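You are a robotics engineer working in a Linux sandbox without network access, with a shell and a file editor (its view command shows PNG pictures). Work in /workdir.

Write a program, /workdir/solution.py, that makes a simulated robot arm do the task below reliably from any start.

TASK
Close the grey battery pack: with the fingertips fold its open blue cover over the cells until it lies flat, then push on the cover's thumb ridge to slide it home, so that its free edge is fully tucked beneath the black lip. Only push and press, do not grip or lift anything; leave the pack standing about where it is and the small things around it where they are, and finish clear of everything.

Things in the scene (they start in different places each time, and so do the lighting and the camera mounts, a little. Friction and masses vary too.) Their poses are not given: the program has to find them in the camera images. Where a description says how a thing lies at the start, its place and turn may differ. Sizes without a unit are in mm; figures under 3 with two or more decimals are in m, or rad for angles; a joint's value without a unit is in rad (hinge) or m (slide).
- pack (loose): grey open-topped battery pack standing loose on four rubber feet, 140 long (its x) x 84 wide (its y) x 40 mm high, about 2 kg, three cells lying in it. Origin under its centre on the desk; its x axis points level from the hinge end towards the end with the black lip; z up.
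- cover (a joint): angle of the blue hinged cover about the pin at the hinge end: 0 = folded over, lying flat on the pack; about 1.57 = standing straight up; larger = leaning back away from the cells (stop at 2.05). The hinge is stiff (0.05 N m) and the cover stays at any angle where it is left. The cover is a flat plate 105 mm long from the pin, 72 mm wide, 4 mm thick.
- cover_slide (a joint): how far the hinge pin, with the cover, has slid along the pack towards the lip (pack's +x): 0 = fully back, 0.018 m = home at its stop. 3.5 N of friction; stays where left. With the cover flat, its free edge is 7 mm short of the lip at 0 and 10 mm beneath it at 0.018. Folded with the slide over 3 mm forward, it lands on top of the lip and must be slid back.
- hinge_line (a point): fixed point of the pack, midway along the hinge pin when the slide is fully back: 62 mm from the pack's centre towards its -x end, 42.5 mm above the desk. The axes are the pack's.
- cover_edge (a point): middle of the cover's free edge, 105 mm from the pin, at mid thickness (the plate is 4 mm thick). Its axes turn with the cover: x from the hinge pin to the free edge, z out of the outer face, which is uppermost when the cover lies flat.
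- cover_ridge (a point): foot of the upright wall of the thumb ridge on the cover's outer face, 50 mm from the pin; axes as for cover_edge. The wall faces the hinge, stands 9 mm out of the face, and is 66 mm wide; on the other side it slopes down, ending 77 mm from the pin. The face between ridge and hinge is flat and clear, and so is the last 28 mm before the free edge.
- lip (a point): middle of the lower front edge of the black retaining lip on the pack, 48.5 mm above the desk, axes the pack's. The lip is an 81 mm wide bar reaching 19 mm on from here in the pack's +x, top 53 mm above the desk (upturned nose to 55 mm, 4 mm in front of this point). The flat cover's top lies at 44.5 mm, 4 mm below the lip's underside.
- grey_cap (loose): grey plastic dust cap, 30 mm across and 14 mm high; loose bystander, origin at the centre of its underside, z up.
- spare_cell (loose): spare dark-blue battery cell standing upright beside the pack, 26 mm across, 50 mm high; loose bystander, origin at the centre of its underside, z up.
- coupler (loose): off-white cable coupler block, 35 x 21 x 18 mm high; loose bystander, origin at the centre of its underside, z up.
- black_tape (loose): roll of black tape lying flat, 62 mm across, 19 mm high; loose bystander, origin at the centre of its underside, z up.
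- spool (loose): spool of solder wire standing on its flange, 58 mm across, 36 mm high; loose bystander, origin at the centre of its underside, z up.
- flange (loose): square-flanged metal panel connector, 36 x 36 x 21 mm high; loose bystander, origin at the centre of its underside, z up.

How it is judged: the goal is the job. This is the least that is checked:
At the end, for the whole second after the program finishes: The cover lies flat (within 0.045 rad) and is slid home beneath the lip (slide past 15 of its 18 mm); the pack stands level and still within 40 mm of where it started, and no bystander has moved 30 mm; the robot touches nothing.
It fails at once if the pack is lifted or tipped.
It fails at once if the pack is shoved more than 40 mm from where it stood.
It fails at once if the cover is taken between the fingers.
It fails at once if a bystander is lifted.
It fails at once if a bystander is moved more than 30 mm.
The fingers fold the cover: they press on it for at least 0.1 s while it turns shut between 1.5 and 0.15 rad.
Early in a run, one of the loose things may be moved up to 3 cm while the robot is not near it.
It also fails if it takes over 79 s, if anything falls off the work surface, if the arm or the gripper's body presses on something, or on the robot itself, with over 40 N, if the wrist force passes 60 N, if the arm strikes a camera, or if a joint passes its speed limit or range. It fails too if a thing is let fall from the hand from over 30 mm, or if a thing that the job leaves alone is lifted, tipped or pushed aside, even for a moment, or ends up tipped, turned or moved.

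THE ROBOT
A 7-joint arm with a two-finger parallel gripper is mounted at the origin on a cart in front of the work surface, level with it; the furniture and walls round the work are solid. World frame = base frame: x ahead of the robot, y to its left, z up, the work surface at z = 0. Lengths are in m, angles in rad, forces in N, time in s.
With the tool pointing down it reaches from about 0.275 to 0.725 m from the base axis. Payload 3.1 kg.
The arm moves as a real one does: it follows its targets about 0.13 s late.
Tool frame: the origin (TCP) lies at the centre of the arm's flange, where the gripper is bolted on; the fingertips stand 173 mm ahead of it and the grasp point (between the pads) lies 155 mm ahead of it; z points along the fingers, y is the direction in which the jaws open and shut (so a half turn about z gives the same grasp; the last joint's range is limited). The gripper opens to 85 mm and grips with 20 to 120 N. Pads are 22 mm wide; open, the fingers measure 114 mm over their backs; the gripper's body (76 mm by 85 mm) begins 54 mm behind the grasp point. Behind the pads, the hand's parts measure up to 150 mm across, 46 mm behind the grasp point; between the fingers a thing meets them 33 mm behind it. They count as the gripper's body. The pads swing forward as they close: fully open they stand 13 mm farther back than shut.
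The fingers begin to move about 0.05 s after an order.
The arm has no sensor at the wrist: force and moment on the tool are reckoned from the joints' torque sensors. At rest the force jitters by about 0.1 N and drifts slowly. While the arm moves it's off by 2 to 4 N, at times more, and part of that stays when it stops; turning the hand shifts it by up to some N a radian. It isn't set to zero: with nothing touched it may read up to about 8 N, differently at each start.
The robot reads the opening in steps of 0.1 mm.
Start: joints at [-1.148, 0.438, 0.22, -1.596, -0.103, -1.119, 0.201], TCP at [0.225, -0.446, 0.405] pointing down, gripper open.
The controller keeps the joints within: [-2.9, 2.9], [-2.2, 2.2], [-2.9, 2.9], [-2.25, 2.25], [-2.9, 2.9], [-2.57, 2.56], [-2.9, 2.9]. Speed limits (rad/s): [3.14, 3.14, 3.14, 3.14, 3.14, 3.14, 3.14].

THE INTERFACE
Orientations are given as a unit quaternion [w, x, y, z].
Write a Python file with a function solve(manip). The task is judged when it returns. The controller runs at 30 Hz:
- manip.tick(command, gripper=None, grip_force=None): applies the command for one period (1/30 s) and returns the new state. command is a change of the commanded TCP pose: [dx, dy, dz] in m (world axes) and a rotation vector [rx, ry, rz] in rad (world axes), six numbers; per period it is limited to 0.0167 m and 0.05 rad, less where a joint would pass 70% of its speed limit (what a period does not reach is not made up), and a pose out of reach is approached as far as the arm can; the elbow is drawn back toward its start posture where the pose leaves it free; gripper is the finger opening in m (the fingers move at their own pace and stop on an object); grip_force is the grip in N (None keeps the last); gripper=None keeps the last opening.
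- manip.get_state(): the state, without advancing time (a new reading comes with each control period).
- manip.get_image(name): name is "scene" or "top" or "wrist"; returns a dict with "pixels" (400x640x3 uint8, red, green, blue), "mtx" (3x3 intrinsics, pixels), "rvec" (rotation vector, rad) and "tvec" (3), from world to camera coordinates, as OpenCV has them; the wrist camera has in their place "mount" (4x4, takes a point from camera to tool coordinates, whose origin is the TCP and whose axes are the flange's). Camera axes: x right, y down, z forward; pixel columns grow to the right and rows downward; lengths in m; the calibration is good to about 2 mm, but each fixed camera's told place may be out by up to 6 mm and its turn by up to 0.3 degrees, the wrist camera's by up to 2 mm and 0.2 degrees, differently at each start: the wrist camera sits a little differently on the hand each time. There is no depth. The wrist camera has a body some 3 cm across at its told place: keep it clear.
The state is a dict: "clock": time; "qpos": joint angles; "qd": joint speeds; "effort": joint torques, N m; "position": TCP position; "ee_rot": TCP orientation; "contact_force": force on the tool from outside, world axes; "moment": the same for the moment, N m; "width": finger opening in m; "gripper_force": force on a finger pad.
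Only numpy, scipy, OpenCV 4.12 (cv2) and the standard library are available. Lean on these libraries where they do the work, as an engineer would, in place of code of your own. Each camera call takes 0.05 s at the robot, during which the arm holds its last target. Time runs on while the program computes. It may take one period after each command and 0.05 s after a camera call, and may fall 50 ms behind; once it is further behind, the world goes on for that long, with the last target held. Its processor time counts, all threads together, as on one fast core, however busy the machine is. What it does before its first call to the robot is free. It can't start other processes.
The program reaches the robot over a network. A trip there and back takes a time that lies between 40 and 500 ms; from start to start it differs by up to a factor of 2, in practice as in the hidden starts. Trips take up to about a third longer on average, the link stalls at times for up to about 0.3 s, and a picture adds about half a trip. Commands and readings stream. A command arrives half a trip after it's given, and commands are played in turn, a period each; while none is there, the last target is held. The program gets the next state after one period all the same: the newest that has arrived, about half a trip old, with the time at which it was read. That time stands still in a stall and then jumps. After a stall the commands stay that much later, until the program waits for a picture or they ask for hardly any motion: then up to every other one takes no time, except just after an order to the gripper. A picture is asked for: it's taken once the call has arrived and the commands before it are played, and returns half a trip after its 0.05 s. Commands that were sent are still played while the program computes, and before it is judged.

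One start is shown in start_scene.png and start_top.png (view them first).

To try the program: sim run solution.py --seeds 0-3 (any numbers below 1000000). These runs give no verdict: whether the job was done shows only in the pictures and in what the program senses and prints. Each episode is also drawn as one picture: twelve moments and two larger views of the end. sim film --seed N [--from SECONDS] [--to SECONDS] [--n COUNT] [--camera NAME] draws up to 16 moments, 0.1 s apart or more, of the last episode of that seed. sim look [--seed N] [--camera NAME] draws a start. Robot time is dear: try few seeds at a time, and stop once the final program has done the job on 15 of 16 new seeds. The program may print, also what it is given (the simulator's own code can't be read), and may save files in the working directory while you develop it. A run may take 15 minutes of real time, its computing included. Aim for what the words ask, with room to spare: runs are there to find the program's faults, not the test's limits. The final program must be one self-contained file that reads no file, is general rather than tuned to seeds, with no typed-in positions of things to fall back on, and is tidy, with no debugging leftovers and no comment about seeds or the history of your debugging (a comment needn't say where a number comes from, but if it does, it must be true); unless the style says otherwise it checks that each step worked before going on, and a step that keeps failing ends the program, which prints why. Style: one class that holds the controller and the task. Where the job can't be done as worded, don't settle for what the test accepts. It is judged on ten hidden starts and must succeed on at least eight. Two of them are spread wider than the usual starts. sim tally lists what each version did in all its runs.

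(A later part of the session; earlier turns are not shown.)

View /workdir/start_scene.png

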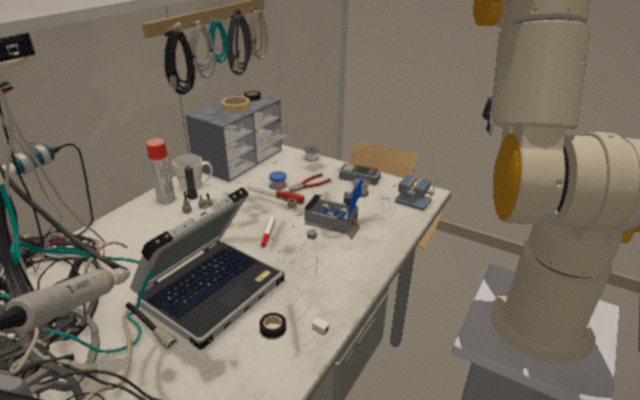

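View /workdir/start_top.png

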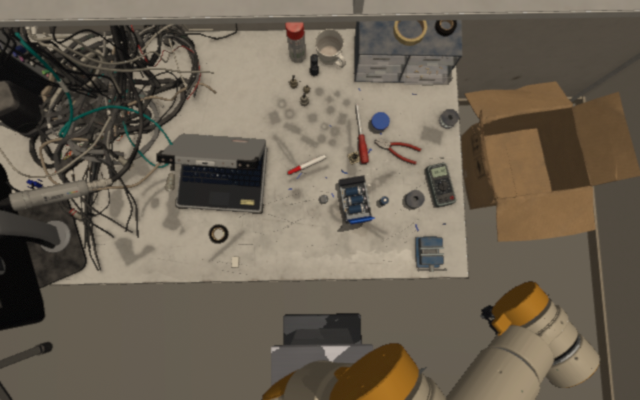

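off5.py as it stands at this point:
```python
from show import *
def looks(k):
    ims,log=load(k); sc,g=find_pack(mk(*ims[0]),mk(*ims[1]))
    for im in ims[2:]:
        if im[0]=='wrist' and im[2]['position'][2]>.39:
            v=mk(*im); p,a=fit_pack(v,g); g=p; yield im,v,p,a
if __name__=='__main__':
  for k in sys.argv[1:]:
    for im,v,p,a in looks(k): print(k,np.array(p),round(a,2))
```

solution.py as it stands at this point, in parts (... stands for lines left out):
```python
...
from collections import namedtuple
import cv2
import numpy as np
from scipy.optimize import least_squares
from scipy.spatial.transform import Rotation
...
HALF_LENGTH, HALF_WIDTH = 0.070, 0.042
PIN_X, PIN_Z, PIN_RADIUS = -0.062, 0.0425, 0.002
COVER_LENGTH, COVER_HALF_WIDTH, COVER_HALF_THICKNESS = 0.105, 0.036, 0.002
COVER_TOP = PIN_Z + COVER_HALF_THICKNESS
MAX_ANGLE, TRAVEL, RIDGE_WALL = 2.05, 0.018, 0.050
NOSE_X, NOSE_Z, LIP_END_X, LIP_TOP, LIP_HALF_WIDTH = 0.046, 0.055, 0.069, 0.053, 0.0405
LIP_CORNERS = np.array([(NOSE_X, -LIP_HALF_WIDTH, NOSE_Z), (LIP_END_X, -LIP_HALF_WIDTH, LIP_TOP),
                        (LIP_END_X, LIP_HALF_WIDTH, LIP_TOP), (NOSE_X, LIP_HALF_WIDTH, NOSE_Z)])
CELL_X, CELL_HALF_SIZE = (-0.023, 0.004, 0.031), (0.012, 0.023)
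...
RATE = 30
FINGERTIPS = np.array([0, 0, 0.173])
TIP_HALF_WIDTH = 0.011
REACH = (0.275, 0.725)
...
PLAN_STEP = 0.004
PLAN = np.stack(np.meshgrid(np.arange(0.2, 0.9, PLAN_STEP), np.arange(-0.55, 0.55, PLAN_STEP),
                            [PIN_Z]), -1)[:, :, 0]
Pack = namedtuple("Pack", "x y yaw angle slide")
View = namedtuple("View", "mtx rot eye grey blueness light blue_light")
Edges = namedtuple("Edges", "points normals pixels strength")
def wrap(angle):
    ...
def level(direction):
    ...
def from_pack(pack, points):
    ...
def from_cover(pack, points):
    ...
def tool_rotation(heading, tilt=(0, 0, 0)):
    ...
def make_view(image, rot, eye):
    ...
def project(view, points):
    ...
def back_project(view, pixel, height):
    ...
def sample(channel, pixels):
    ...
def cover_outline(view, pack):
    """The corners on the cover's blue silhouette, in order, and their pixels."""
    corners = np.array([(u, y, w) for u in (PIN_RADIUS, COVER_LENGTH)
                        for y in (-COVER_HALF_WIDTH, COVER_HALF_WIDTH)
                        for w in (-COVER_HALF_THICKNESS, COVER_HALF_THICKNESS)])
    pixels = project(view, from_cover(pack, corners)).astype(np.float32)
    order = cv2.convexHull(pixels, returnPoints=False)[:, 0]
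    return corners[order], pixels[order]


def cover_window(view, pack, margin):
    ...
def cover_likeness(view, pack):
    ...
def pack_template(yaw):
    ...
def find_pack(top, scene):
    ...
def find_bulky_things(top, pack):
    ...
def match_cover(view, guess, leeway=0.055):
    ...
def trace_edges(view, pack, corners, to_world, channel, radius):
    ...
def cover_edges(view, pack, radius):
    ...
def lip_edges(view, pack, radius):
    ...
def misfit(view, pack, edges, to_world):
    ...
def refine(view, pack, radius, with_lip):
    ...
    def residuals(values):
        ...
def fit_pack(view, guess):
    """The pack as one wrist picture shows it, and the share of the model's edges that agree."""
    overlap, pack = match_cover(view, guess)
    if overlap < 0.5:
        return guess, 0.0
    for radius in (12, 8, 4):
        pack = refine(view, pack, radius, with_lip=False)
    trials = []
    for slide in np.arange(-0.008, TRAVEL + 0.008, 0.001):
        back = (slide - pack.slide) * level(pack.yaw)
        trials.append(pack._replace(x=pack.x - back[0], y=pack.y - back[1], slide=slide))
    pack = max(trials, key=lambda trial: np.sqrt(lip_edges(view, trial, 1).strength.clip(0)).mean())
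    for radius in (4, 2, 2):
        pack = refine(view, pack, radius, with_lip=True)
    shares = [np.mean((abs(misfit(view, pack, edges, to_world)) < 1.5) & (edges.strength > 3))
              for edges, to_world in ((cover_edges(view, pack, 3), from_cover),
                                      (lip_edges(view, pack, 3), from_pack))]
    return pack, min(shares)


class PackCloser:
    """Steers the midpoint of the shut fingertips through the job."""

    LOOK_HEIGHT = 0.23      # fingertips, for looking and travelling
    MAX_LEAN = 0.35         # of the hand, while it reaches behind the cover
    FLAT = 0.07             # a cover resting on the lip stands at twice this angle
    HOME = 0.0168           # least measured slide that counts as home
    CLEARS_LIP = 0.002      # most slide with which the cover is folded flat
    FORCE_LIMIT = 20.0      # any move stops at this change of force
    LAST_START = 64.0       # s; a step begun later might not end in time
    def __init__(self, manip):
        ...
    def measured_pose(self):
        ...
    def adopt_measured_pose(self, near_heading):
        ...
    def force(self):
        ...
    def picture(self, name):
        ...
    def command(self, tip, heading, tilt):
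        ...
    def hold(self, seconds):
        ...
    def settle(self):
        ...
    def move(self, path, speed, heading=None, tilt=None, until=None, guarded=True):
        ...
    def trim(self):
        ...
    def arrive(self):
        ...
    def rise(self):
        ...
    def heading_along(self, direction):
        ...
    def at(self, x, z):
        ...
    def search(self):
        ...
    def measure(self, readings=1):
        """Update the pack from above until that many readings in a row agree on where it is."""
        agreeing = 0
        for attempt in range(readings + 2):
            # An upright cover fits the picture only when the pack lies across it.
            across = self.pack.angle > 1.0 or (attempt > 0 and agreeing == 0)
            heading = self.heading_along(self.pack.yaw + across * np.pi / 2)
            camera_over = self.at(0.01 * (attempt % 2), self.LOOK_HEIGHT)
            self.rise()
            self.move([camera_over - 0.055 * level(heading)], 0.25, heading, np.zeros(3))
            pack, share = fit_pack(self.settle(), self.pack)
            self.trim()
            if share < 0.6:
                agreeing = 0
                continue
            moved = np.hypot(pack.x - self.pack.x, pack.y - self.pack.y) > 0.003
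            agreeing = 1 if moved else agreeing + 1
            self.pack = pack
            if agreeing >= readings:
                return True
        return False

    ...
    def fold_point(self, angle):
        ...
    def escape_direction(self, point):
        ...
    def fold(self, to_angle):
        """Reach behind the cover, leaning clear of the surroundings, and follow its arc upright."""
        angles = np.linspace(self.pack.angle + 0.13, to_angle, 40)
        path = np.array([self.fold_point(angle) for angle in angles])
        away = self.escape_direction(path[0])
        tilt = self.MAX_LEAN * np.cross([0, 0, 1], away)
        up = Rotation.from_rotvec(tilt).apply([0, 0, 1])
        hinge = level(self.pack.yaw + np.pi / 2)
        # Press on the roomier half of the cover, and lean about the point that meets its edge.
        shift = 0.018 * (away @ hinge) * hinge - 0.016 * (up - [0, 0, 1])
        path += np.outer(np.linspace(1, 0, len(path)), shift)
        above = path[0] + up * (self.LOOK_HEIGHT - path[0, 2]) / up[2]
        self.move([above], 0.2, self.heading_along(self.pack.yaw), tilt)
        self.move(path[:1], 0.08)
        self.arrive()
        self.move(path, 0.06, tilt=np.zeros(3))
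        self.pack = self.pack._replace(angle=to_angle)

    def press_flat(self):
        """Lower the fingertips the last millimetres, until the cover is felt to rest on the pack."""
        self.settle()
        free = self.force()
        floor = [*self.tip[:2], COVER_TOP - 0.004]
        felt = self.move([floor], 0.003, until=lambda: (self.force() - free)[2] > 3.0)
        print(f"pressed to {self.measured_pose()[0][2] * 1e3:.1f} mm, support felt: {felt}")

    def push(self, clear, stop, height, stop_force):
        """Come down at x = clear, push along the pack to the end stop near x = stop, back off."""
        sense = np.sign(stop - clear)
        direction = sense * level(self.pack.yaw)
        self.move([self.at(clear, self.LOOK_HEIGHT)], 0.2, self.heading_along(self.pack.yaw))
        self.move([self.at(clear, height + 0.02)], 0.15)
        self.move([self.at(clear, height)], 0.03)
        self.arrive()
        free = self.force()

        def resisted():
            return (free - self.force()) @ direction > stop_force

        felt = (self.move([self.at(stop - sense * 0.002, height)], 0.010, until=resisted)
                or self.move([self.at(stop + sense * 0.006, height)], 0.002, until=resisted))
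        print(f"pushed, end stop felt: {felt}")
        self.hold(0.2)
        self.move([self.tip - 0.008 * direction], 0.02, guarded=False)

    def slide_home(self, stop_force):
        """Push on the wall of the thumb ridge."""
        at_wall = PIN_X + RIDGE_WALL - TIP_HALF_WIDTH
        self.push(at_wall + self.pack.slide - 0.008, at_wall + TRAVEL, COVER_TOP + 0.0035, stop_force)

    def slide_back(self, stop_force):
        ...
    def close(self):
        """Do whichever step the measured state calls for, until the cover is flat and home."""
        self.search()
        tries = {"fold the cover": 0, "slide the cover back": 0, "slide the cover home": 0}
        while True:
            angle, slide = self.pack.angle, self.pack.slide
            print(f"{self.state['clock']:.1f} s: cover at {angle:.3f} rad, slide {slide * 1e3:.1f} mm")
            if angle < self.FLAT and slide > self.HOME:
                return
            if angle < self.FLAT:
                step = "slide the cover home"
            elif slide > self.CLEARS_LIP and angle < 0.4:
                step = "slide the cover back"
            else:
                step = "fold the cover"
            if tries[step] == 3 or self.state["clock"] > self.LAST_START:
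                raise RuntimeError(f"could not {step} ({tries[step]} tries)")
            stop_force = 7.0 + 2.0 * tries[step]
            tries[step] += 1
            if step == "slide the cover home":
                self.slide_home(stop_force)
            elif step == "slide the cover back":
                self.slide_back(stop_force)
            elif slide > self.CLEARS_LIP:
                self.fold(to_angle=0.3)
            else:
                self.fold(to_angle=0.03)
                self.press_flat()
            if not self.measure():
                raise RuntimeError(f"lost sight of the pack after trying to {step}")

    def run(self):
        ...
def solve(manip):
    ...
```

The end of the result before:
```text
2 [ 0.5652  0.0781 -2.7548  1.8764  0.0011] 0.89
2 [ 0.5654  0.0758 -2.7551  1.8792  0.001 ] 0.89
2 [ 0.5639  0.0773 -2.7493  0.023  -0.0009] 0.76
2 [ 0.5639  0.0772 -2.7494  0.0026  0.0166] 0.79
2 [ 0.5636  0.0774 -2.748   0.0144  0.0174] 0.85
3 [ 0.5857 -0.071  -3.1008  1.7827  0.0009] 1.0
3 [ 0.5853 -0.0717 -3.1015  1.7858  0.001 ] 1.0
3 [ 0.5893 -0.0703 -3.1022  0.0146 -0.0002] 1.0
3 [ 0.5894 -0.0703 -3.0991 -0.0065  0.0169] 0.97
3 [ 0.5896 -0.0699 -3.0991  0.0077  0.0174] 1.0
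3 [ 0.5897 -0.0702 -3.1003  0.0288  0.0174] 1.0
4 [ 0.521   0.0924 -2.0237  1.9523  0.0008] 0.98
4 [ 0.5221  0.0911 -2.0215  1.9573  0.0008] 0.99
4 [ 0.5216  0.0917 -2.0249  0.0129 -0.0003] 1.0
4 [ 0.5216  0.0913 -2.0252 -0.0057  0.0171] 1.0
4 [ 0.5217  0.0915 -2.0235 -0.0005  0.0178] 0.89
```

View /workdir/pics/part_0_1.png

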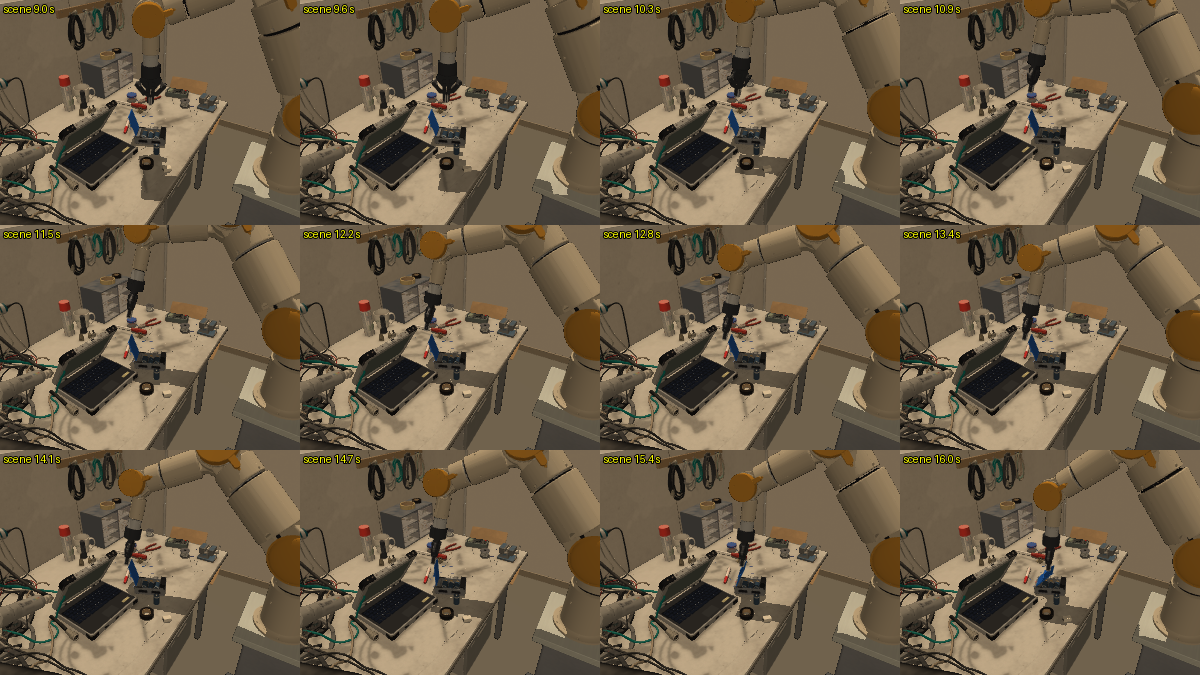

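```bash
cd /workdir; python - <<'E'
s=open('solution.py').read()
def rep(a,b):
    global s
    assert a in s,a
    s=s.replace(a,b)
rep("    corners = np.array([(u, y, w) for u in (PIN_RADIUS, COVER","    hidden_by_pin = PIN_RADIUS * max(np.cos(pack.angle), 0)\n    corners = np.array([(u, y, w) for u in (hidden_by_pin, COVER")
rep("HOME = 0.0168           # least measured slide that counts as home","HOME = 0.016            # least measured slide that confirms a felt end stop")
rep("LAST_START = 64.0","LAST_START = 60.0")
rep("    MAX_LEAN","    LOOK_SKEW = 0.15        # edges that cross the pixel grid are located better\n    MAX_LEAN")
rep("self.pack.yaw + across * np.pi / 2)","self.pack.yaw + across * np.pi / 2 + self.LOOK_SKEW)")
rep('''to the end stop near x = stop, back off."""''','''to x = stop; True if a stop is felt there."""''')
rep("stop + sense * 0.006","stop + sense * 0.008")
rep('''        print(f"pushed, end stop felt: {felt}")
''','')
rep('''0.02, guarded=False)

    def slide_home''','''0.02, guarded=False)
        print(f"pushed, end stop felt: {felt}")
        return felt

    def slide_home''')
rep("        self.push(at_wall + self.pack.slide - 0.008, at_wall + TRAVEL, COVER_TOP + 0.0035, stop_force)",
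"        clear = at_wall + self.pack.slide - 0.010\n        return self.push(clear, at_wall + TRAVEL, COVER_TOP + 0.0035, stop_force)")
rep("        while True:\n","        at_stop = False\n        while True:\n")
rep("and slide > self.HOME:","and slide > self.HOME and at_stop:")
rep("7.0 + 2.0","8.0 + 2.0")
rep("                self.slide_home(","                at_stop = self.slide_home(")
open('solution.py','w').write(s)
E
cat solution.py wrap.txt > dev.py; sim run dev.py --seeds 200-203; python off5.py 5 6 7 8
```

```text
seed 200: ran (37.33 s, 0.72 s of it while the program computed)
  peaks (forces smoothed over 0.04 s; joint_speed as a share of its limit): {'wrist_N': 11.12, 'joint_speed': 0.31}
  printed:
    7.8 s: cover at 1.792 rad, slide -0.2 mm
    pressed to 44.2 mm, support felt: True
    21.9 s: cover at -0.001 rad, slide 0.1 mm
    pushed, end stop felt: True
    35.4 s: cover at -0.010 rad, slide 17.4 mm
    The pack is closed.
    d/r007_33994.pkl
seed 201: ran (34.35 s, 0.77 s of it while the program computed)
  peaks (forces smoothed over 0.04 s; joint_speed as a share of its limit): {'wrist_N': 9.39, 'joint_speed': 0.36}
  printed:
    8.1 s: cover at 1.873 rad, slide 0.5 mm
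    pressed to 44.1 mm, support felt: True
    21.0 s: cover at 0.002 rad, slide 0.5 mm
    pushed, end stop felt: True
    32.6 s: cover at -0.026 rad, slide 17.4 mm
    The pack is closed.
    d/r005_31081.pkl
seed 202: ran (34.6 s, 0.76 s of it while the program computed)
  peaks (forces smoothed over 0.04 s; joint_speed as a share of its limit): {'wrist_N': 10.43, 'joint_speed': 0.32}
  printed:
    7.6 s: cover at 1.744 rad, slide -0.6 mm
    pressed to 45.4 mm, support felt: True
    20.6 s: cover at 0.013 rad, slide 0.4 mm
    pushed, end stop felt: True
    32.8 s: cover at -0.010 rad, slide 17.6 mm
    The pack is closed.
    d/r006_27501.pkl
seed 203: ran (38.08 s, 0.74 s of it while the program computed)
  peaks (forces smoothed over 0.04 s; joint_speed as a share of its limit): {'wrist_N': 11.28, 'joint_speed': 0.34}
  printed:
    8.3 s: cover at 1.753 rad, slide 1.4 mm
    pressed to 43.9 mm, support felt: True
    22.6 s: cover at -0.019 rad, slide 0.9 mm
    pushed, end stop felt: True
    36.2 s: cover at -0.030 rad, slide 17.6 mm
    The pack is closed.
    d/r008_8997.pkl
seed 200 drawn, picture: /workdir/pics/film_9_200.png
seed 201 drawn, picture: /workdir/pics/film_9_201.png
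seed 202 drawn, picture: /workdir/pics/film_9_202.png
seed 203 drawn, picture: /workdir/pics/film_9_203.png
4 run
5 [ 0.5582  0.0416 -0.1187  1.8727  0.0003] 1.0
5 [ 0.5582  0.0421 -0.1197  1.8729  0.0005] 1.0
5 [ 0.5597  0.0431 -0.1189  0.0023  0.0005] 1.0
5 [ 0.5598  0.0434 -0.1176 -0.0259  0.0174] 1.0
6 [0.5423 0.0344 2.3774 1.745  0.0002] 1.0
6 [ 0.5445  0.0341  2.3757  1.7443 -0.0006] 1.0
6 [0.543  0.0336 2.3781 0.0127 0.0004] 1.0
6 [ 0.5429  0.0342  2.378  -0.0098  0.0176] 1.0
7 [ 0.6005 -0.0373  2.0394  1.7928 -0.0002] 1.0
7 [ 0.6007 -0.0379  2.0401  1.7921 -0.0002] 1.0
7 [ 0.6009 -0.0404  2.0395 -0.0005  0.0001] 1.0
7 [ 0.6009 -0.0402  2.0414 -0.0103  0.0174] 1.0
8 [ 0.5391 -0.1032  2.657   1.7537  0.0014] 1.0
8 [ 0.5392 -0.1042  2.6576  1.753   0.0014] 1.0
8 [ 0.5386 -0.1073  2.6563 -0.0192  0.0009] 0.99
8 [ 0.5391 -0.1057  2.6582 -0.0299  0.0176] 1.0
```

```bash
cd /workdir; sed -i 's/CLEARS_LIP = 0.002      #/CLEARS_LIP = 0.0025     #/' solution.py
cat > prov.txt <<'E'

_Base=PackCloser
_fp=find_pack
def find_pack(a,b):
    s,p=_fp(a,b); return s,p._replace(x=p.x+.022,y=p.y-.022,yaw=p.yaw+.1)
class PackCloser(_Base):
    def search(self):
        super().search()
        self.fold(0.3); self.rise()
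        x=PIN_X-.002-TIP_HALF_WIDTH
        self.move([self.at(x-.012,.23)],.2); self.move([self.at(x-.012,.06)],.2); self.move([self.at(x-.012,.0418)],.04)
        self.move([self.at(x+.010,.0418)],.015); self.move([self.at(x-.005,.045)],.03)
        if ONLIP:
            self.rise(); self.pack=self.pack._replace(slide=.008); 
            p=self.fold_point(.13); self.move([[*p[:2],.12]],.2); self.move([p],.05)
        self.measure(); self.LAST_START=70
E
(cat solution.py; echo ONLIP=False; cat prov.txt wrap.txt) > devA.py; (cat solution.py; echo ONLIP=True; cat prov.txt wrap.txt) > devB.py
cat solution.py - > devC.py <<'E'

class PackCloser(PackCloser):
    def close(self):
        self.bulky=np.zeros((0,2))
        for p in (Pack(.66,-.15,2.92,2.05,0),Pack(.37,-.12,-.31,2.05,0),Pack(.66,-.15,1.35,2.05,0)):
            self.pack=p; h=self.heading_along(p.yaw+np.pi/2+.15)
            self.rise(); self.move([self.at(0,.23)-.055*level(h)],.25,h,np.zeros(3)); self.settle(); print('look err',self.trim(),self.state['qpos'].round(2))
            self.fold(0.6); self.settle(); print(p,'end err',self.trim(),self.state['qpos'].round(2))
E
sim run devA.py --seeds 201; sim run devB.py --seeds 202; sim run devC.py --seeds 100
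```

```text
seed 201: ran (59.56 s, 0.77 s of it while the program computed)
  peaks (forces smoothed over 0.04 s; joint_speed as a share of its limit): {'wrist_N': 10.84, 'joint_speed': 0.36}
  printed:
    24.2 s: cover at 0.294 rad, slide 7.4 mm
    pushed, end stop felt: True
    36.1 s: cover at 0.322 rad, slide -0.8 mm
    pressed to 44.3 mm, support felt: True
    45.9 s: cover at -0.004 rad, slide -0.2 mm
    pushed, end stop felt: True
    57.7 s: cover at -0.020 rad, slide 17.4 mm
    The pack is closed.
    d/r009_31081.pkl
seed 201 drawn, picture: /workdir/pics/film_10_201.png
1 run
seed 202: ran (61.94 s, 0.76 s of it while the program computed)
  peaks (forces smoothed over 0.04 s; joint_speed as a share of its limit): {'wrist_N': 10.71, 'joint_speed': 0.32}
  printed:
    28.1 s: cover at 0.141 rad, slide 5.2 mm
    pushed, end stop felt: True
    38.4 s: cover at 0.145 rad, slide -0.0 mm
    pressed to 44.2 mm, support felt: True
    48.0 s: cover at 0.008 rad, slide -0.0 mm
    pushed, end stop felt: True
    60.2 s: cover at -0.009 rad, slide 17.6 mm
    The pack is closed.
    d/r010_27501.pkl
seed 202 drawn, picture: /workdir/pics/film_11_202.png
1 run
seed 100: ran (39.75 s)
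  peaks (forces smoothed over 0.04 s; joint_speed as a share of its limit): {'wrist_N': 1.95, 'joint_speed': 0.34}
  printed:
    look err 0.002842220041967676 [-0.27  0.82  0.49 -0.9  -0.36 -1.49  1.75]
    Pack(x=0.66, y=-0.15, yaw=2.92, angle=2.05, slide=0) end err 0.0010409680954372228 [-0.34  0.94  0.43 -1.08 -0.37 -1.19  0.28]
    look err 0.0015647533951368001 [ 0.02  0.28 -0.05 -1.87  0.02 -0.99  1.68]
    Pack(x=0.37, y=-0.12, yaw=-0.31, angle=2.05, slide=0) end err 0.000704770058083071 [-0.21  0.5   0.05 -2.06 -0.04 -0.58  0.17]
    look err 0.001605506190389902 [-0.35  0.69  0.38 -1.15 -0.24 -1.34  0.08]
    Pack(x=0.66, y=-0.15, yaw=1.35, angle=2.05, slide=0) end err 0.0009690133467646993 [-0.34  0.95  0.44 -1.07 -0.38 -1.2  -1.28]
    The pack is closed.
seed 100 drawn, picture: /workdir/pics/film_12_100.png
1 run
```

```bash
cd /workdir; python - <<'E'
s=open('solution.py').read()
def rep(a,b):
    global s
    assert a in s,a
    s=s.replace(a,b)
a=s.index("    def press_flat"); b=s.index("    def push(")
s=s[:a]+'''    def press_flat(self):
        """Fold the cover slowly from just above the lip until it is felt to rest on something."""
        self.settle()
        free = self.force()

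        def support():
            return (self.force() - free)[2]

        almost = self.fold_point(0.03)
        floor = [*almost[:2], COVER_TOP - 0.004]
        felt = (self.move([almost], 0.008, until=lambda: support() > 6.0)
                or self.move([floor], 0.003, until=lambda: support() > 3.0))
        print(f"pressed down to {self.measured_pose()[0][2] * 1e3:.1f} mm, support felt: {felt}")

'''+s[b:]
rep("self.fold(to_angle=0.03)","self.fold(to_angle=0.17)")
rep("self.pack.angle + 0.13, to_angle","max(self.pack.angle + 0.13, to_angle), to_angle")
rep('''            print(f"{self.state['clock']:.1f} s: cover at {angle:.3f} rad, slide {slide * 1e3:.1f} mm")''',
'''            print(f"{self.state['clock']:.1f} s: pack at ({self.pack.x:.3f}, {self.pack.y:.3f}) m, "
                  f"cover at {angle:.3f} rad, slide {slide * 1e3:.1f} mm")''')
rep("and follow its arc upright.","and follow its arc.")
open('solution.py','w').write(s)
E
sed -n '/^class PackCloser/,$p' solution.py; sim run solution.py --seeds 5000-5007
```

```text
class PackCloser:
    """Steers the midpoint of the shut fingertips through the job."""

    LOOK_HEIGHT = 0.23      # fingertips, for looking and travelling
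    LOOK_SKEW = 0.15        # edges that cross the pixel grid are located better
    MAX_LEAN = 0.35         # of the hand, while it reaches behind the cover
    FLAT = 0.07             # a cover resting on the lip stands at twice this angle
    HOME = 0.016            # least measured slide that confirms a felt end stop
    CLEARS_LIP = 0.0025     # most slide with which the cover is folded flat
    FORCE_LIMIT = 20.0      # any move stops at this change of force
    LAST_START = 60.0       # s; a step begun later might not end in time

    def __init__(self, manip):
        self.manip = manip
        self.state = manip.get_state()
        self.forces = [self.state["contact_force"]]
        self.adopt_measured_pose(near_heading=0.0)
        self.start = self.tip, self.heading
        self.pack = None
        self.bulky = None

    # Sensing

    def measured_pose(self):
        rotation = Rotation.from_quat(np.roll(self.state["ee_rot"], -1))
        return self.state["position"] + rotation.apply(FINGERTIPS), rotation

    def adopt_measured_pose(self, near_heading):
        self.tip, rotation = self.measured_pose()
        side = rotation.apply([1, 0, 0])
        self.heading = near_heading + wrap(np.arctan2(side[1], side[0]) - near_heading)
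        self.tilt = (rotation * tool_rotation(self.heading).inv()).as_rotvec()

    def force(self):
        return np.mean(self.forces[-4:], axis=0)

    def picture(self, name):
        image = self.manip.get_image(name)
        self.hold(1 / RATE)
        if name != "wrist":
            rot = Rotation.from_rotvec(image["rvec"]).as_matrix()
            return make_view(image, rot, -rot.T @ image["tvec"])
        tool, mount = self.measured_pose()[1].as_matrix(), np.asarray(image["mount"])
        return make_view(image, (tool @ mount[:3, :3]).T, self.state["position"] + tool @ mount[:3, 3])

    # Motion

    def command(self, tip, heading, tilt):
        before, after = tool_rotation(self.heading, self.tilt), tool_rotation(heading, tilt)
        shift = (tip - after.apply(FINGERTIPS)) - (self.tip - before.apply(FINGERTIPS))
        self.state = self.manip.tick(np.r_[shift, (after * before.inv()).as_rotvec()], gripper=0.0)
        self.tip, self.heading, self.tilt = tip, heading, tilt
        self.forces.append(self.state["contact_force"])

    def hold(self, seconds):
        for _ in range(round(seconds * RATE)):
            self.command(self.tip, self.heading, self.tilt)

    def settle(self):
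        """Come to rest and return the wrist view; the call waits for all commands to be played."""
        self.hold(0.4)
        return self.picture("wrist")

    def move(self, path, speed, heading=None, tilt=None, until=None, guarded=True):
        """Follow a polyline with soft ends, turning evenly; True if `until` cut it short."""
        points = np.vstack([self.tip, path])
        along = np.r_[0, np.cumsum(np.linalg.norm(np.diff(points, axis=0), axis=1))]
        first_heading, first_tilt, first_force = self.heading, self.tilt, self.force()
        turn = 0.0 if heading is None else heading - first_heading
        lean = np.zeros(3) if tilt is None else tilt - first_tilt
        seconds = max(along[-1] / speed, (abs(turn) + np.linalg.norm(lean)) / 1.1, 0.1)
        cruise, ramp = int(np.ceil(RATE * seconds)), int(np.clip(speed * 80, 2, 15))
        for share in np.cumsum(np.convolve(np.ones(cruise), np.ones(ramp))) / (cruise * ramp):
            tip = np.array([np.interp(share * along[-1], along, axis) for axis in points.T])
            self.command(tip, first_heading + share * turn, first_tilt + share * lean)
            if until is not None and until():
                return True
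            if guarded and np.linalg.norm(self.force() - first_force) > self.FORCE_LIMIT:
                raise RuntimeError(f"the hand ran into something near {np.round(self.tip, 3)}")
        return False

    def trim(self):
        """At rest and touching nothing, take out the difference between command and arm."""
        goal, heading, tilt = self.tip, self.heading, self.tilt
        self.adopt_measured_pose(near_heading=heading)
        error = np.linalg.norm(goal - self.tip)
        self.move([goal], 0.03, heading, tilt)
        return error

    def arrive(self):
        """Settle on the commanded pose, or give up if the arm cannot get there."""
        for _ in range(3):
            self.settle()
            if self.trim() < 0.004:
                return
        raise RuntimeError(f"the arm does not reach {np.round(self.tip, 3)}")

    def rise(self):
        self.move([[*self.tip[:2], max(self.tip[2], self.LOOK_HEIGHT)]], 0.2, guarded=False)

    def heading_along(self, direction):
        """Of the two headings along a line, the one that keeps the last joint near mid-range."""
        outward = np.arctan2(self.pack.y, self.pack.x)
        options = [outward + wrap(direction + flip - outward) for flip in (0, np.pi)]
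        return min(options, key=lambda h: abs(h - outward) + 0.15 * abs(h - self.heading))

    def at(self, x, z):
        return from_pack(self.pack, [x, 0, z])

    # Finding the pack

    def search(self):
        """Find the pack with the fixed cameras, then confirm it from above with the wrist camera."""
        for _ in range(2):
            top = self.picture("top")
            score, self.pack = find_pack(top, self.picture("scene"))
            self.bulky = find_bulky_things(top, self.pack)
            if score > 0.9 and self.measure(readings=2):
                return
            self.move([self.start[0]], 0.25, self.start[1])
        raise RuntimeError("the pack was not found")

    def measure(self, readings=1):
        """Update the pack from above until that many readings in a row agree on where it is."""
        agreeing = 0
        for attempt in range(readings + 2):
            # An upright cover fits the picture only when the pack lies across it.
            across = self.pack.angle > 1.0 or (attempt > 0 and agreeing == 0)
            heading = self.heading_along(self.pack.yaw + across * np.pi / 2 + self.LOOK_SKEW)
            camera_over = self.at(0.01 * (attempt % 2), self.LOOK_HEIGHT)
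            self.rise()
            self.move([camera_over - 0.055 * level(heading)], 0.25, heading, np.zeros(3))
            pack, share = fit_pack(self.settle(), self.pack)
            self.trim()
            if share < 0.6:
                agreeing = 0
                continue
            moved = np.hypot(pack.x - self.pack.x, pack.y - self.pack.y) > 0.003
            agreeing = 1 if moved else agreeing + 1
            self.pack = pack
            if agreeing >= readings:
                return True
        return False

    # The steps

    def fold_point(self, angle):
        """Where the fingertips are while they press near the free edge of the cover at this angle."""
        radius = np.interp(angle, [0.1, 0.8], [0.099, 0.090])  # ends between ridge and lip
        cos, sin = np.cos(angle), np.sin(angle)
        front = min(radius * cos, COVER_LENGTH * cos) - COVER_HALF_THICKNESS * sin
        return self.at(PIN_X + self.pack.slide + front - TIP_HALF_WIDTH,
                       PIN_Z + radius * sin + COVER_HALF_THICKNESS * cos)

    def escape_direction(self, point):
        """Level vector, of length up to 1, away from bulky things and from the limits of reach."""
        away = np.zeros(2)
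        offsets = point[:2] - self.bulky
        distances = np.linalg.norm(offsets, axis=1)
        if np.any(distances < 0.14):
            pull = np.clip(0.14 - distances, 0, None) @ offsets
            away = pull / (np.linalg.norm(pull) + 1e-12) * np.interp(distances.min(), [0.09, 0.14], [1, 0])
        radius = np.linalg.norm(point[:2])
        limits = [REACH[0], REACH[0] + 0.07, REACH[1] - 0.07, REACH[1] + 0.03]
        away = away + point[:2] / radius * np.interp(radius, limits, [1, 0, 0, -1])
        return np.r_[away / max(np.linalg.norm(away), 1), 0]

    def fold(self, to_angle):
        """Reach behind the cover, leaning clear of the surroundings, and follow its arc."""
        angles = np.linspace(max(self.pack.angle + 0.13, to_angle), to_angle, 40)
        path = np.array([self.fold_point(angle) for angle in angles])
        away = self.escape_direction(path[0])
        tilt = self.MAX_LEAN * np.cross([0, 0, 1], away)
        up = Rotation.from_rotvec(tilt).apply([0, 0, 1])
        hinge = level(self.pack.yaw + np.pi / 2)
        # Press on the roomier half of the cover, and lean about the point that meets its edge.
        shift = 0.018 * (away @ hinge) * hinge - 0.016 * (up - [0, 0, 1])
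        path += np.outer(np.linspace(1, 0, len(path)), shift)
        above = path[0] + up * (self.LOOK_HEIGHT - path[0, 2]) / up[2]
        self.move([above], 0.2, self.heading_along(self.pack.yaw), tilt)
        self.move(path[:1], 0.08)
        self.arrive()
        self.move(path, 0.06, tilt=np.zeros(3))
        self.pack = self.pack._replace(angle=to_angle)

    def press_flat(self):
        """Fold the cover slowly from just above the lip until it is felt to rest on something."""
        self.settle()
        free = self.force()

        def support():
            return (self.force() - free)[2]

        almost = self.fold_point(0.03)
        floor = [*almost[:2], COVER_TOP - 0.004]
        felt = (self.move([almost], 0.008, until=lambda: support() > 6.0)
                or self.move([floor], 0.003, until=lambda: support() > 3.0))
        print(f"pressed down to {self.measured_pose()[0][2] * 1e3:.1f} mm, support felt: {felt}")

    def push(self, clear, stop, height, stop_force):
        """Come down at x = clear, push along the pack to x = stop; True if a stop is felt there."""
        sense = np.sign(stop - clear)
        direction = sense * level(self.pack.yaw)
        self.move([self.at(clear, self.LOOK_HEIGHT)], 0.2, self.heading_along(self.pack.yaw))
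        self.move([self.at(clear, height + 0.02)], 0.15)
        self.move([self.at(clear, height)], 0.03)
        self.arrive()
        free = self.force()

        def resisted():
            return (free - self.force()) @ direction > stop_force

        felt = (self.move([self.at(stop - sense * 0.002, height)], 0.010, until=resisted)
                or self.move([self.at(stop + sense * 0.008, height)], 0.002, until=resisted))
        self.hold(0.2)
        self.move([self.tip - 0.008 * direction], 0.02, guarded=False)
        print(f"pushed, end stop felt: {felt}")
        return felt

    def slide_home(self, stop_force):
        """Push on the wall of the thumb ridge."""
        at_wall = PIN_X + RIDGE_WALL - TIP_HALF_WIDTH
        clear = at_wall + self.pack.slide - 0.010
        return self.push(clear, at_wall + TRAVEL, COVER_TOP + 0.0035, stop_force)

    def slide_back(self, stop_force):
        """Push on the free edge of the nearly folded cover, passing over the lip."""
        at_edge = PIN_X + COVER_LENGTH * np.cos(self.pack.angle) + TIP_HALF_WIDTH
        height = max(PIN_Z + COVER_LENGTH * np.sin(self.pack.angle) - 0.010, NOSE_Z + 0.001)
        self.push(at_edge + self.pack.slide + 0.008, at_edge, height, stop_force)

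    def close(self):
        """Do whichever step the measured state calls for, until the cover is flat and home."""
        self.search()
        tries = {"fold the cover": 0, "slide the cover back": 0, "slide the cover home": 0}
        at_stop = False
        while True:
            angle, slide = self.pack.angle, self.pack.slide
            print(f"{self.state['clock']:.1f} s: pack at ({self.pack.x:.3f}, {self.pack.y:.3f}) m, "
                  f"cover at {angle:.3f} rad, slide {slide * 1e3:.1f} mm")
            if angle < self.FLAT and slide > self.HOME and at_stop:
                return
            if angle < self.FLAT:
                step = "slide the cover home"
            elif slide > self.CLEARS_LIP and angle < 0.4:
                step = "slide the cover back"
            else:
                step = "fold the cover"
            if tries[step] == 3 or self.state["clock"] > self.LAST_START:
                raise RuntimeError(f"could not {step} ({tries[step]} tries)")
            stop_force = 8.0 + 2.0 * tries[step]
            tries[step] += 1
            if step == "slide the cover home":
                at_stop = self.slide_home(stop_force)
            elif step == "slide the cover back":
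                self.slide_back(stop_force)
            elif slide > self.CLEARS_LIP:
                self.fold(to_angle=0.3)
            else:
                self.fold(to_angle=0.17)
                self.press_flat()
            if not self.measure():
                raise RuntimeError(f"lost sight of the pack after trying to {step}")

    def run(self):
        try:
            self.close()
            print("The pack is closed.")
        except RuntimeError as reason:
            print(f"Giving up: {reason}.")
            self.rise()
        self.hold(0.3)


def solve(manip):
    PackCloser(manip).run()
seed 5000: ran (37.45 s, 0.84 s of it while the program computed)
  peaks (forces smoothed over 0.04 s; joint_speed as a share of its limit): {'wrist_N': 8.77, 'joint_speed': 0.37}
  printed:
    8.2 s: pack at (0.574, 0.034) m, cover at 1.699 rad, slide 0.7 mm
    pressed down to 44.4 mm, support felt: True
    23.2 s: pack at (0.574, 0.034) m, cover at -0.020 rad, slide 0.7 mm
    pushed, end stop felt: True
    35.5 s: pack at (0.574, 0.034) m, cover at -0.037 rad, slide 17.6 mm
    The pack is closed.
seed 5001: ran (37.88 s, 0.8 s of it while the program computed)
  peaks (forces smoothed over 0.04 s; joint_speed as a share of its limit): {'wrist_N': 10.4, 'joint_speed': 0.37}
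  printed:
    8.2 s: pack at (0.584, -0.042) m, cover at 1.911 rad, slide 0.2 mm
    pressed down to 43.9 mm, support felt: True
    24.0 s: pack at (0.583, -0.044) m, cover at -0.003 rad, slide 0.2 mm
    pushed, end stop felt: True
    36.0 s: pack at (0.583, -0.044) m, cover at -0.020 rad, slide 17.4 mm
    The pack is closed.
seed 5002: ran (36.22 s, 0.92 s of it while the program computed)
  peaks (forces smoothed over 0.04 s; joint_speed as a share of its limit): {'wrist_N': 10.03, 'joint_speed': 0.4}
  printed:
    8.2 s: pack at (0.524, 0.044) m, cover at 1.737 rad, slide 0.1 mm
    pressed down to 44.3 mm, support felt: True
    22.7 s: pack at (0.526, 0.045) m, cover at -0.002 rad, slide 0.5 mm
    pushed, end stop felt: True
    34.4 s: pack at (0.526, 0.046) m, cover at -0.031 rad, slide 17.7 mm
    The pack is closed.
seed 5003: ran (36.47 s, 0.84 s of it while the program computed)
  peaks (forces smoothed over 0.04 s; joint_speed as a share of its limit): {'wrist_N': 10.29, 'joint_speed': 0.3}
  printed:
    7.8 s: pack at (0.520, 0.052) m, cover at 1.787 rad, slide 0.6 mm
    pressed down to 44.3 mm, support felt: True
    22.9 s: pack at (0.521, 0.052) m, cover at 0.015 rad, slide 0.5 mm
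    pushed, end stop felt: True
    34.6 s: pack at (0.520, 0.050) m, cover at 0.000 rad, slide 17.2 mm
    The pack is closed.
seed 5004: ran (36.63 s, 0.81 s of it while the program computed)
  peaks (forces smoothed over 0.04 s; joint_speed as a share of its limit): {'wrist_N': 9.6, 'joint_speed': 0.39}
  printed:
    8.2 s: pack at (0.550, -0.030) m, cover at 1.667 rad, slide -0.2 mm
    pressed down to 44.6 mm, support felt: True
    22.7 s: pack at (0.551, -0.030) m, cover at 0.018 rad, slide -0.4 mm
    pushed, end stop felt: True
    34.7 s: pack at (0.551, -0.030) m, cover at 0.010 rad, slide 17.0 mm
    The pack is closed.
seed 5005: ran (35.83 s, 0.79 s of it while the program computed)
  peaks (forces smoothed over 0.04 s; joint_speed as a share of its limit): {'wrist_N': 10.47, 'joint_speed': 0.39}
  printed:
    8.1 s: pack at (0.587, -0.003) m, cover at 1.959 rad, slide -0.1 mm
    pressed down to 44.2 mm, support felt: True
    23.4 s: pack at (0.586, 0.001) m, cover at 0.008 rad, slide 0.2 mm
    pushed, end stop felt: True
    34.0 s: pack at (0.587, 0.000) m, cover at -0.013 rad, slide 17.3 mm
    The pack is closed.
seed 5006: ran (37.38 s, 0.82 s of it while the program computed)
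  peaks (forces smoothed over 0.04 s; joint_speed as a share of its limit): {'wrist_N': 9.45, 'joint_speed': 0.27}
  printed:
    8.0 s: pack at (0.484, -0.091) m, cover at 1.802 rad, slide 0.5 mm
    pressed down to 45.4 mm, support felt: True
    22.7 s: pack at (0.485, -0.094) m, cover at 0.029 rad, slide 0.3 mm
    pushed, end stop felt: True
    35.5 s: pack at (0.484, -0.093) m, cover at -0.003 rad, slide 17.2 mm
    The pack is closed.
seed 5007: ran (37.65 s, 0.76 s of it while the program computed)
  peaks (forces smoothed over 0.04 s; joint_speed as a share of its limit): {'wrist_N': 11.23, 'joint_speed': 0.36}
  printed:
    8.4 s: pack at (0.579, -0.089) m, cover at 1.664 rad, slide -0.1 mm
    pressed down to 44.0 mm, support felt: True
    23.6 s: pack at (0.579, -0.085) m, cover at 0.009 rad, slide -0.3 mm
    pushed, end stop felt: True
    35.7 s: pack at (0.578, -0.086) m, cover at -0.014 rad, slide 17.3 mm
    The pack is closed.
seed 5000 drawn, picture: /workdir/pics/film_20_5000.png
seed 5001 drawn, picture: /workdir/pics/film_20_5001.png
seed 5002 drawn, picture: /workdir/pics/film_20_5002.png
seed 5003 drawn, picture: /workdir/pics/film_20_5003.png
seed 5004 drawn, picture: /workdir/pics/film_20_5004.png
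seed 5005 drawn, picture: /workdir/pics/film_20_5005.png
seed 5006 drawn, picture: /workdir/pics/film_20_5006.png
seed 5007 drawn, picture: /workdir/pics/film_20_5007.png
8 run
```

```bash
cd /workdir; sed -i 's/# any move stops at this change of force/# a guarded move stops at this change of force/' solution.py; sim run solution.py --seeds 5008-5015 | grep -v drawn; python - <<'E'
import cv2,glob,numpy as np
o=[]
for s in range(5000,5016):
    f=cv2.imread(glob.glob(f'pics/film_*_{s}.png')[0]); c=f[675:1000,60:540].copy(); cv2.putText(c,str(s),(5,315),0,.7,(0,255,255),2); o.append(c)
cv2.imwrite('m.png',np.vstack([np.hstack(o[i:i+4]) for i in range(0,16,4)]))
E
sim tally
```

View /workdir/m.png

```text
seed 5008: ran (35.58 s, 0.79 s of it while the program computed)
  peaks (forces smoothed over 0.04 s; joint_speed as a share of its limit): {'wrist_N': 9.04, 'joint_speed': 0.39}
  printed:
    8.1 s: pack at (0.547, -0.057) m, cover at 1.645 rad, slide 0.2 mm
    pressed down to 44.0 mm, support felt: True
    22.4 s: pack at (0.549, -0.054) m, cover at -0.115 rad, slide -1.3 mm
    pushed, end stop felt: True
    33.7 s: pack at (0.549, -0.054) m, cover at -0.009 rad, slide 17.1 mm
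    The pack is closed.
seed 5009: ran (38.81 s, 0.75 s of it while the program computed)
  peaks (forces smoothed over 0.04 s; joint_speed as a share of its limit): {'wrist_N': 9.34, 'joint_speed': 0.28}
  printed:
    8.4 s: pack at (0.614, 0.007) m, cover at 1.844 rad, slide -0.3 mm
    pressed down to 44.4 mm, support felt: True
    23.1 s: pack at (0.617, 0.009) m, cover at 0.010 rad, slide -0.4 mm
    pushed, end stop felt: True
    37.0 s: pack at (0.617, 0.009) m, cover at -0.005 rad, slide 17.3 mm
    The pack is closed.
seed 5010: ran (38.57 s, 0.78 s of it while the program computed)
  peaks (forces smoothed over 0.04 s; joint_speed as a share of its limit): {'wrist_N': 9.57, 'joint_speed': 0.29}
  printed:
    8.3 s: pack at (0.562, -0.007) m, cover at 1.930 rad, slide -0.9 mm
    pressed down to 45.1 mm, support felt: True
    23.6 s: pack at (0.562, -0.008) m, cover at 0.013 rad, slide -0.6 mm
    pushed, end stop felt: True
    36.7 s: pack at (0.562, -0.008) m, cover at 0.005 rad, slide 17.1 mm
    The pack is closed.
seed 5011: ran (38.13 s, 0.81 s of it while the program computed)
  peaks (forces smoothed over 0.04 s; joint_speed as a share of its limit): {'wrist_N': 9.63, 'joint_speed': 0.3}
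  printed:
    7.7 s: pack at (0.604, -0.057) m, cover at 1.986 rad, slide -0.4 mm
    pressed down to 44.3 mm, support felt: True
    23.4 s: pack at (0.601, -0.058) m, cover at 0.012 rad, slide -0.4 mm
    pushed, end stop felt: True
    36.2 s: pack at (0.601, -0.059) m, cover at -0.001 rad, slide 17.2 mm
    The pack is closed.
seed 5012: ran (37.28 s, 0.8 s of it while the program computed)
  peaks (forces smoothed over 0.04 s; joint_speed as a share of its limit): {'wrist_N': 9.53, 'joint_speed': 0.31}
  printed:
    7.7 s: pack at (0.512, -0.003) m, cover at 1.787 rad, slide 0.5 mm
    pressed down to 44.3 mm, support felt: True
    23.2 s: pack at (0.512, -0.004) m, cover at -0.007 rad, slide 0.9 mm
    pushed, end stop felt: True
    35.4 s: pack at (0.512, -0.005) m, cover at -0.021 rad, slide 18.0 mm
    The pack is closed.
seed 5013: ran (40.16 s, 0.82 s of it while the program computed)
  peaks (forces smoothed over 0.04 s; joint_speed as a share of its limit): {'wrist_N': 10.7, 'joint_speed': 0.39}
  printed:
    7.9 s: pack at (0.585, -0.036) m, cover at 1.820 rad, slide -0.0 mm
    pressed down to 44.0 mm, support felt: True
    22.6 s: pack at (0.586, -0.035) m, cover at 0.033 rad, slide 0.4 mm
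    pushed, end stop felt: True
    38.3 s: pack at (0.585, -0.036) m, cover at 0.030 rad, slide 16.6 mm
    The pack is closed.
seed 5014: ran (42.83 s, 0.81 s of it while the program computed)
  peaks (forces smoothed over 0.04 s; joint_speed as a share of its limit): {'wrist_N': 9.46, 'joint_speed': 0.42}
  printed:
    7.8 s: pack at (0.506, -0.038) m, cover at 1.889 rad, slide 0.4 mm
    pressed down to 44.3 mm, support felt: True
    22.8 s: pack at (0.508, -0.035) m, cover at 0.011 rad, slide 0.2 mm
    pushed, end stop felt: True
    33.5 s: pack at (0.508, -0.035) m, cover at 0.721 rad, slide 19.2 mm
    41.0 s: pack at (0.508, -0.035) m, cover at 0.008 rad, slide 17.0 mm
    The pack is closed.
seed 5015: ran (36.47 s, 0.8 s of it while the program computed)
  peaks (forces smoothed over 0.04 s; joint_speed as a share of its limit): {'wrist_N': 11.43, 'joint_speed': 0.36}
  printed:
    8.3 s: pack at (0.504, 0.032) m, cover at 1.782 rad, slide 0.2 mm
    pressed down to 44.2 mm, support felt: True
    23.0 s: pack at (0.507, 0.033) m, cover at 0.041 rad, slide 0.1 mm
    pushed, end stop felt: True
    34.6 s: pack at (0.507, 0.033) m, cover at 0.025 rad, slide 16.7 mm
    The pack is closed.
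8 run
version 1, probe.py: 1 runs, on seeds 3; peak wrist force 1 N, highest fall 0 mm, largest shift of a thing to be left alone 0 mm
version 2, dev.py: 1 runs, on seeds 7; peak wrist force 11 N, highest fall 0 mm, largest shift of a thing to be left alone 0 mm
version 3, dev.py: 3 runs, on seeds 1,8,128; peak wrist force 13 N, highest fall 0 mm, largest shift of a thing to be left alone 1 mm
version 4, dev.py: 4 runs, on seeds 200-203; peak wrist force 11 N, highest fall 0 mm, largest shift of a thing to be left alone 0 mm
version 5, devA.py: 1 runs, on seeds 201; peak wrist force 11 N, highest fall 0 mm, largest shift of a thing to be left alone 0 mm
version 6, devB.py: 1 runs, on seeds 202; peak wrist force 11 N, highest fall 0 mm, largest shift of a thing to be left alone 0 mm
version 7, devC.py: 1 runs, on seeds 100; peak wrist force 2 N, highest fall 0 mm, largest shift of a thing to be left alone 0 mm
version 8, solution.py: 8 runs, on seeds 5000-5007; peak wrist force 11 N, highest fall 0 mm, largest shift of a thing to be left alone 0 mm
version 9, solution.py as it stands: 8 runs, on seeds 5008-5015; peak wrist force 11 N, highest fall 0 mm, largest shift of a thing to be left alone 0 mm
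```

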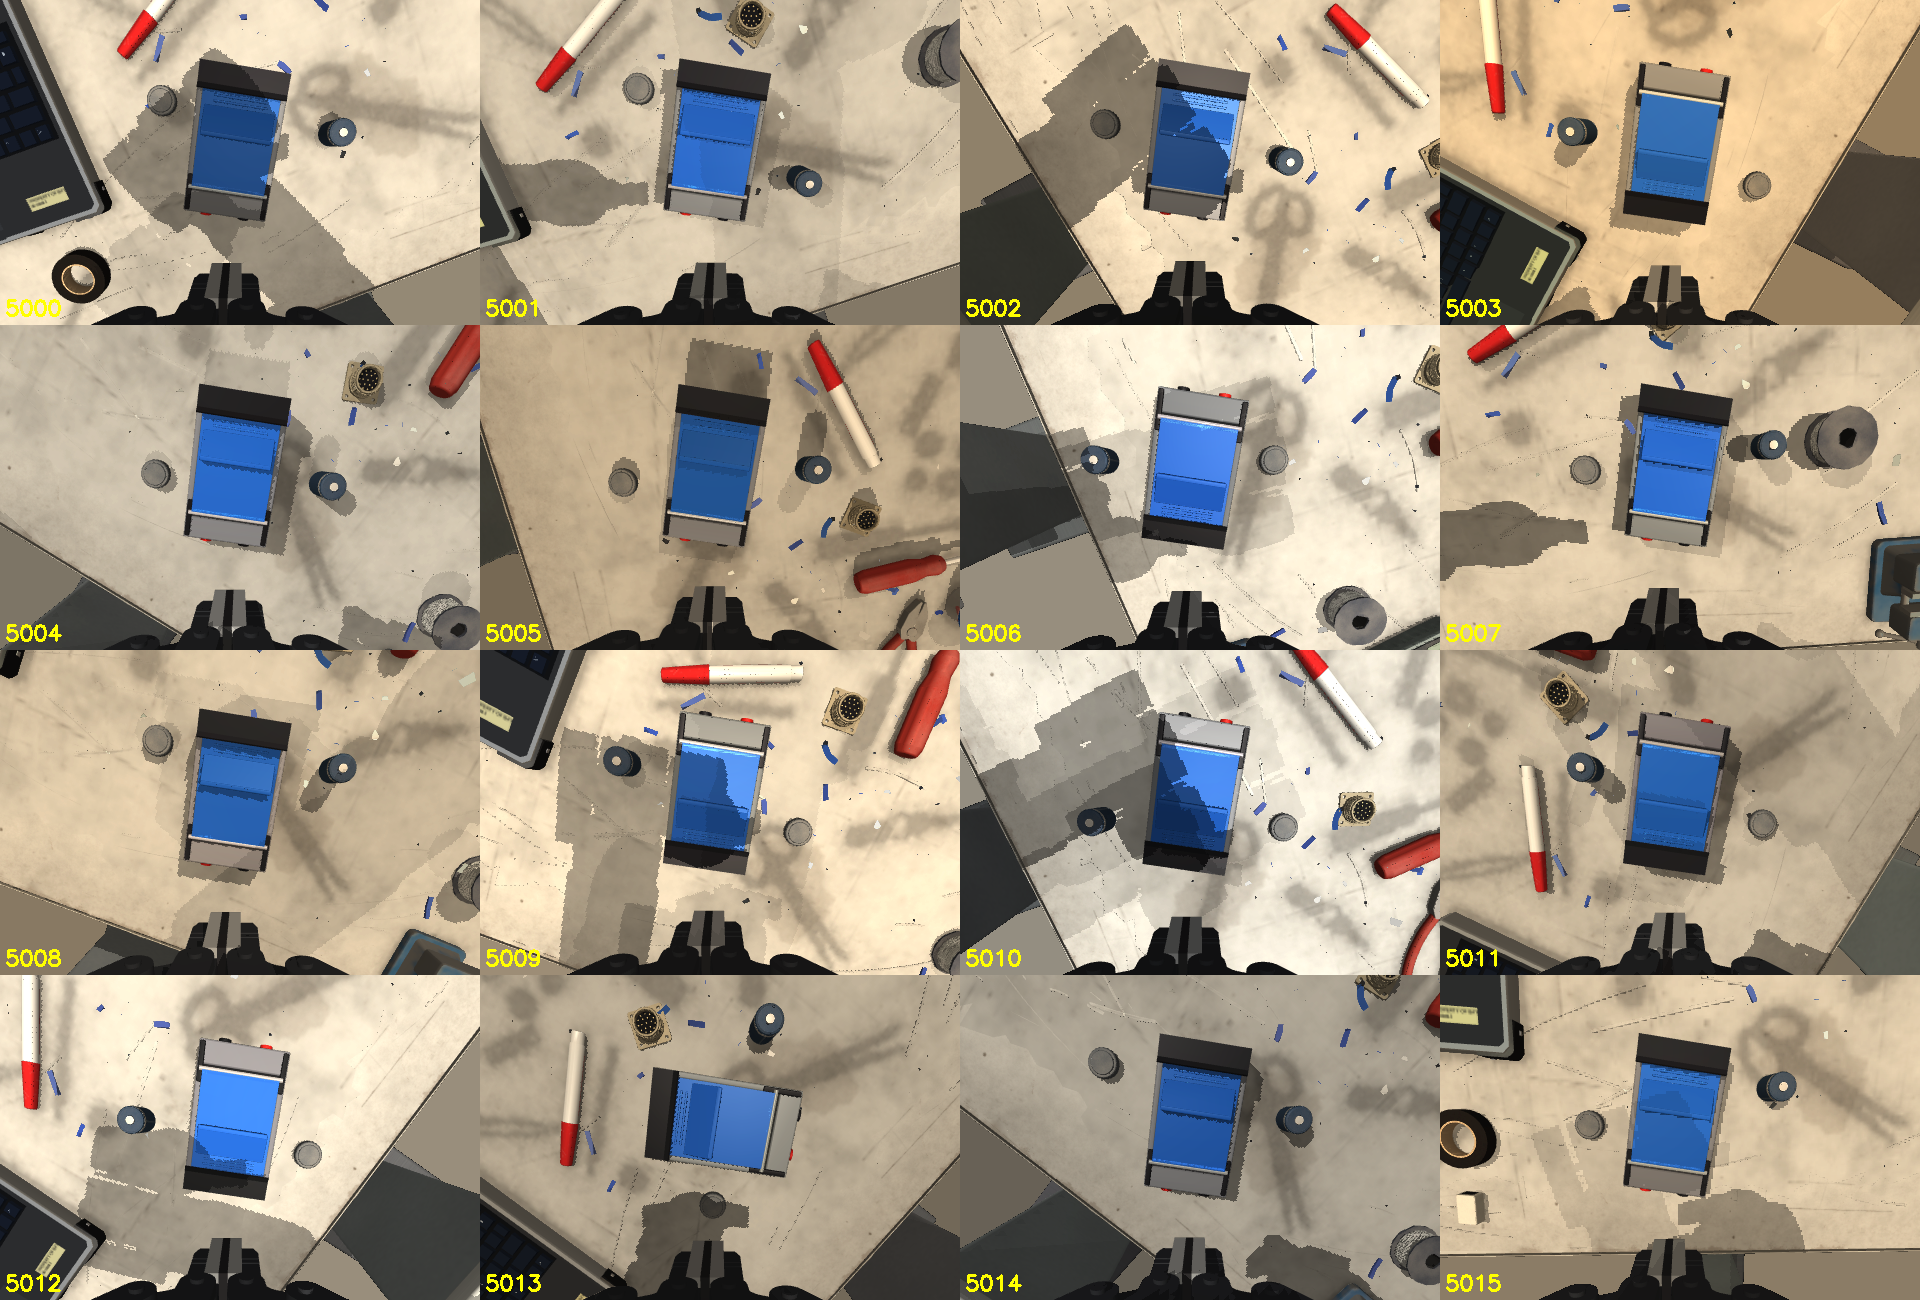

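```bash
cd /workdir; sim film --seed 5014 --from 29 --to 42 --n 12 --camera wrist; mkdir -p dev; mv dev*.py off*.py probe.py show.py prov.txt wrap.txt d m.png dev/; rm -rf __pycache__; grep -nE "open\(|pickle|seed" solution.py; ls . pics | grep -v -E "look_|film_"
```

```text
picture: /workdir/pics/part_1_5014.png
.:
dev
pics
solution.py
start_scene.png
start_top.png

pics:
part_0_1.png
part_1_5014.png
```

View /workdir/pics/part_1_5014.png

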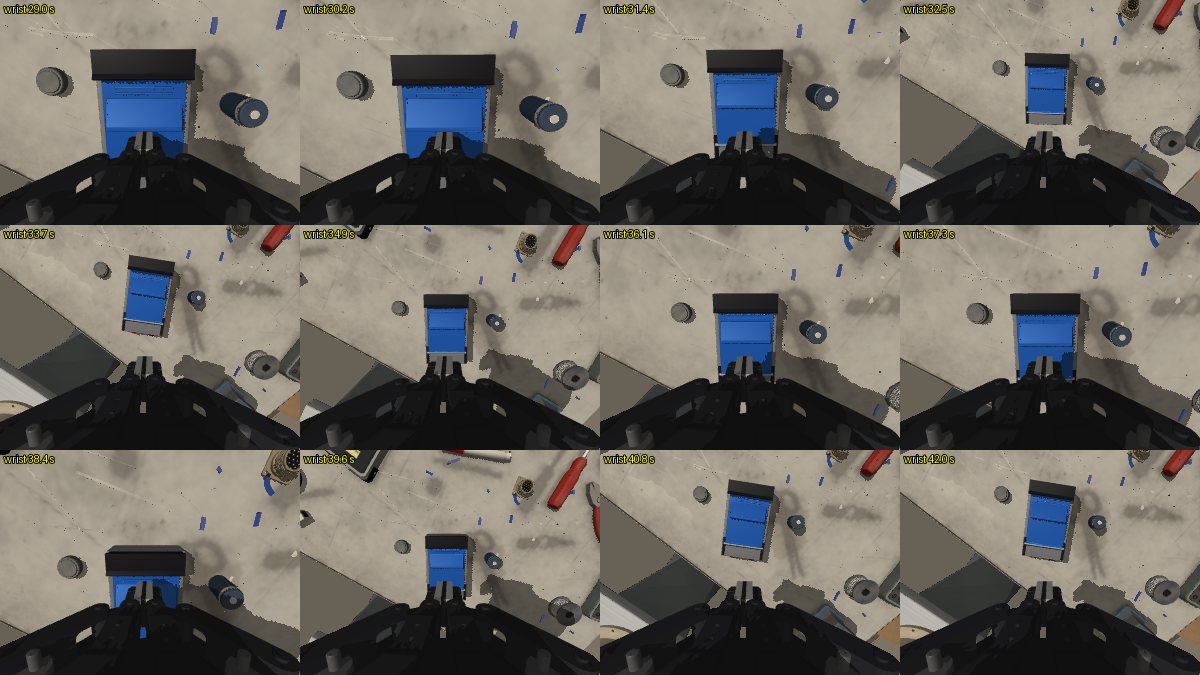

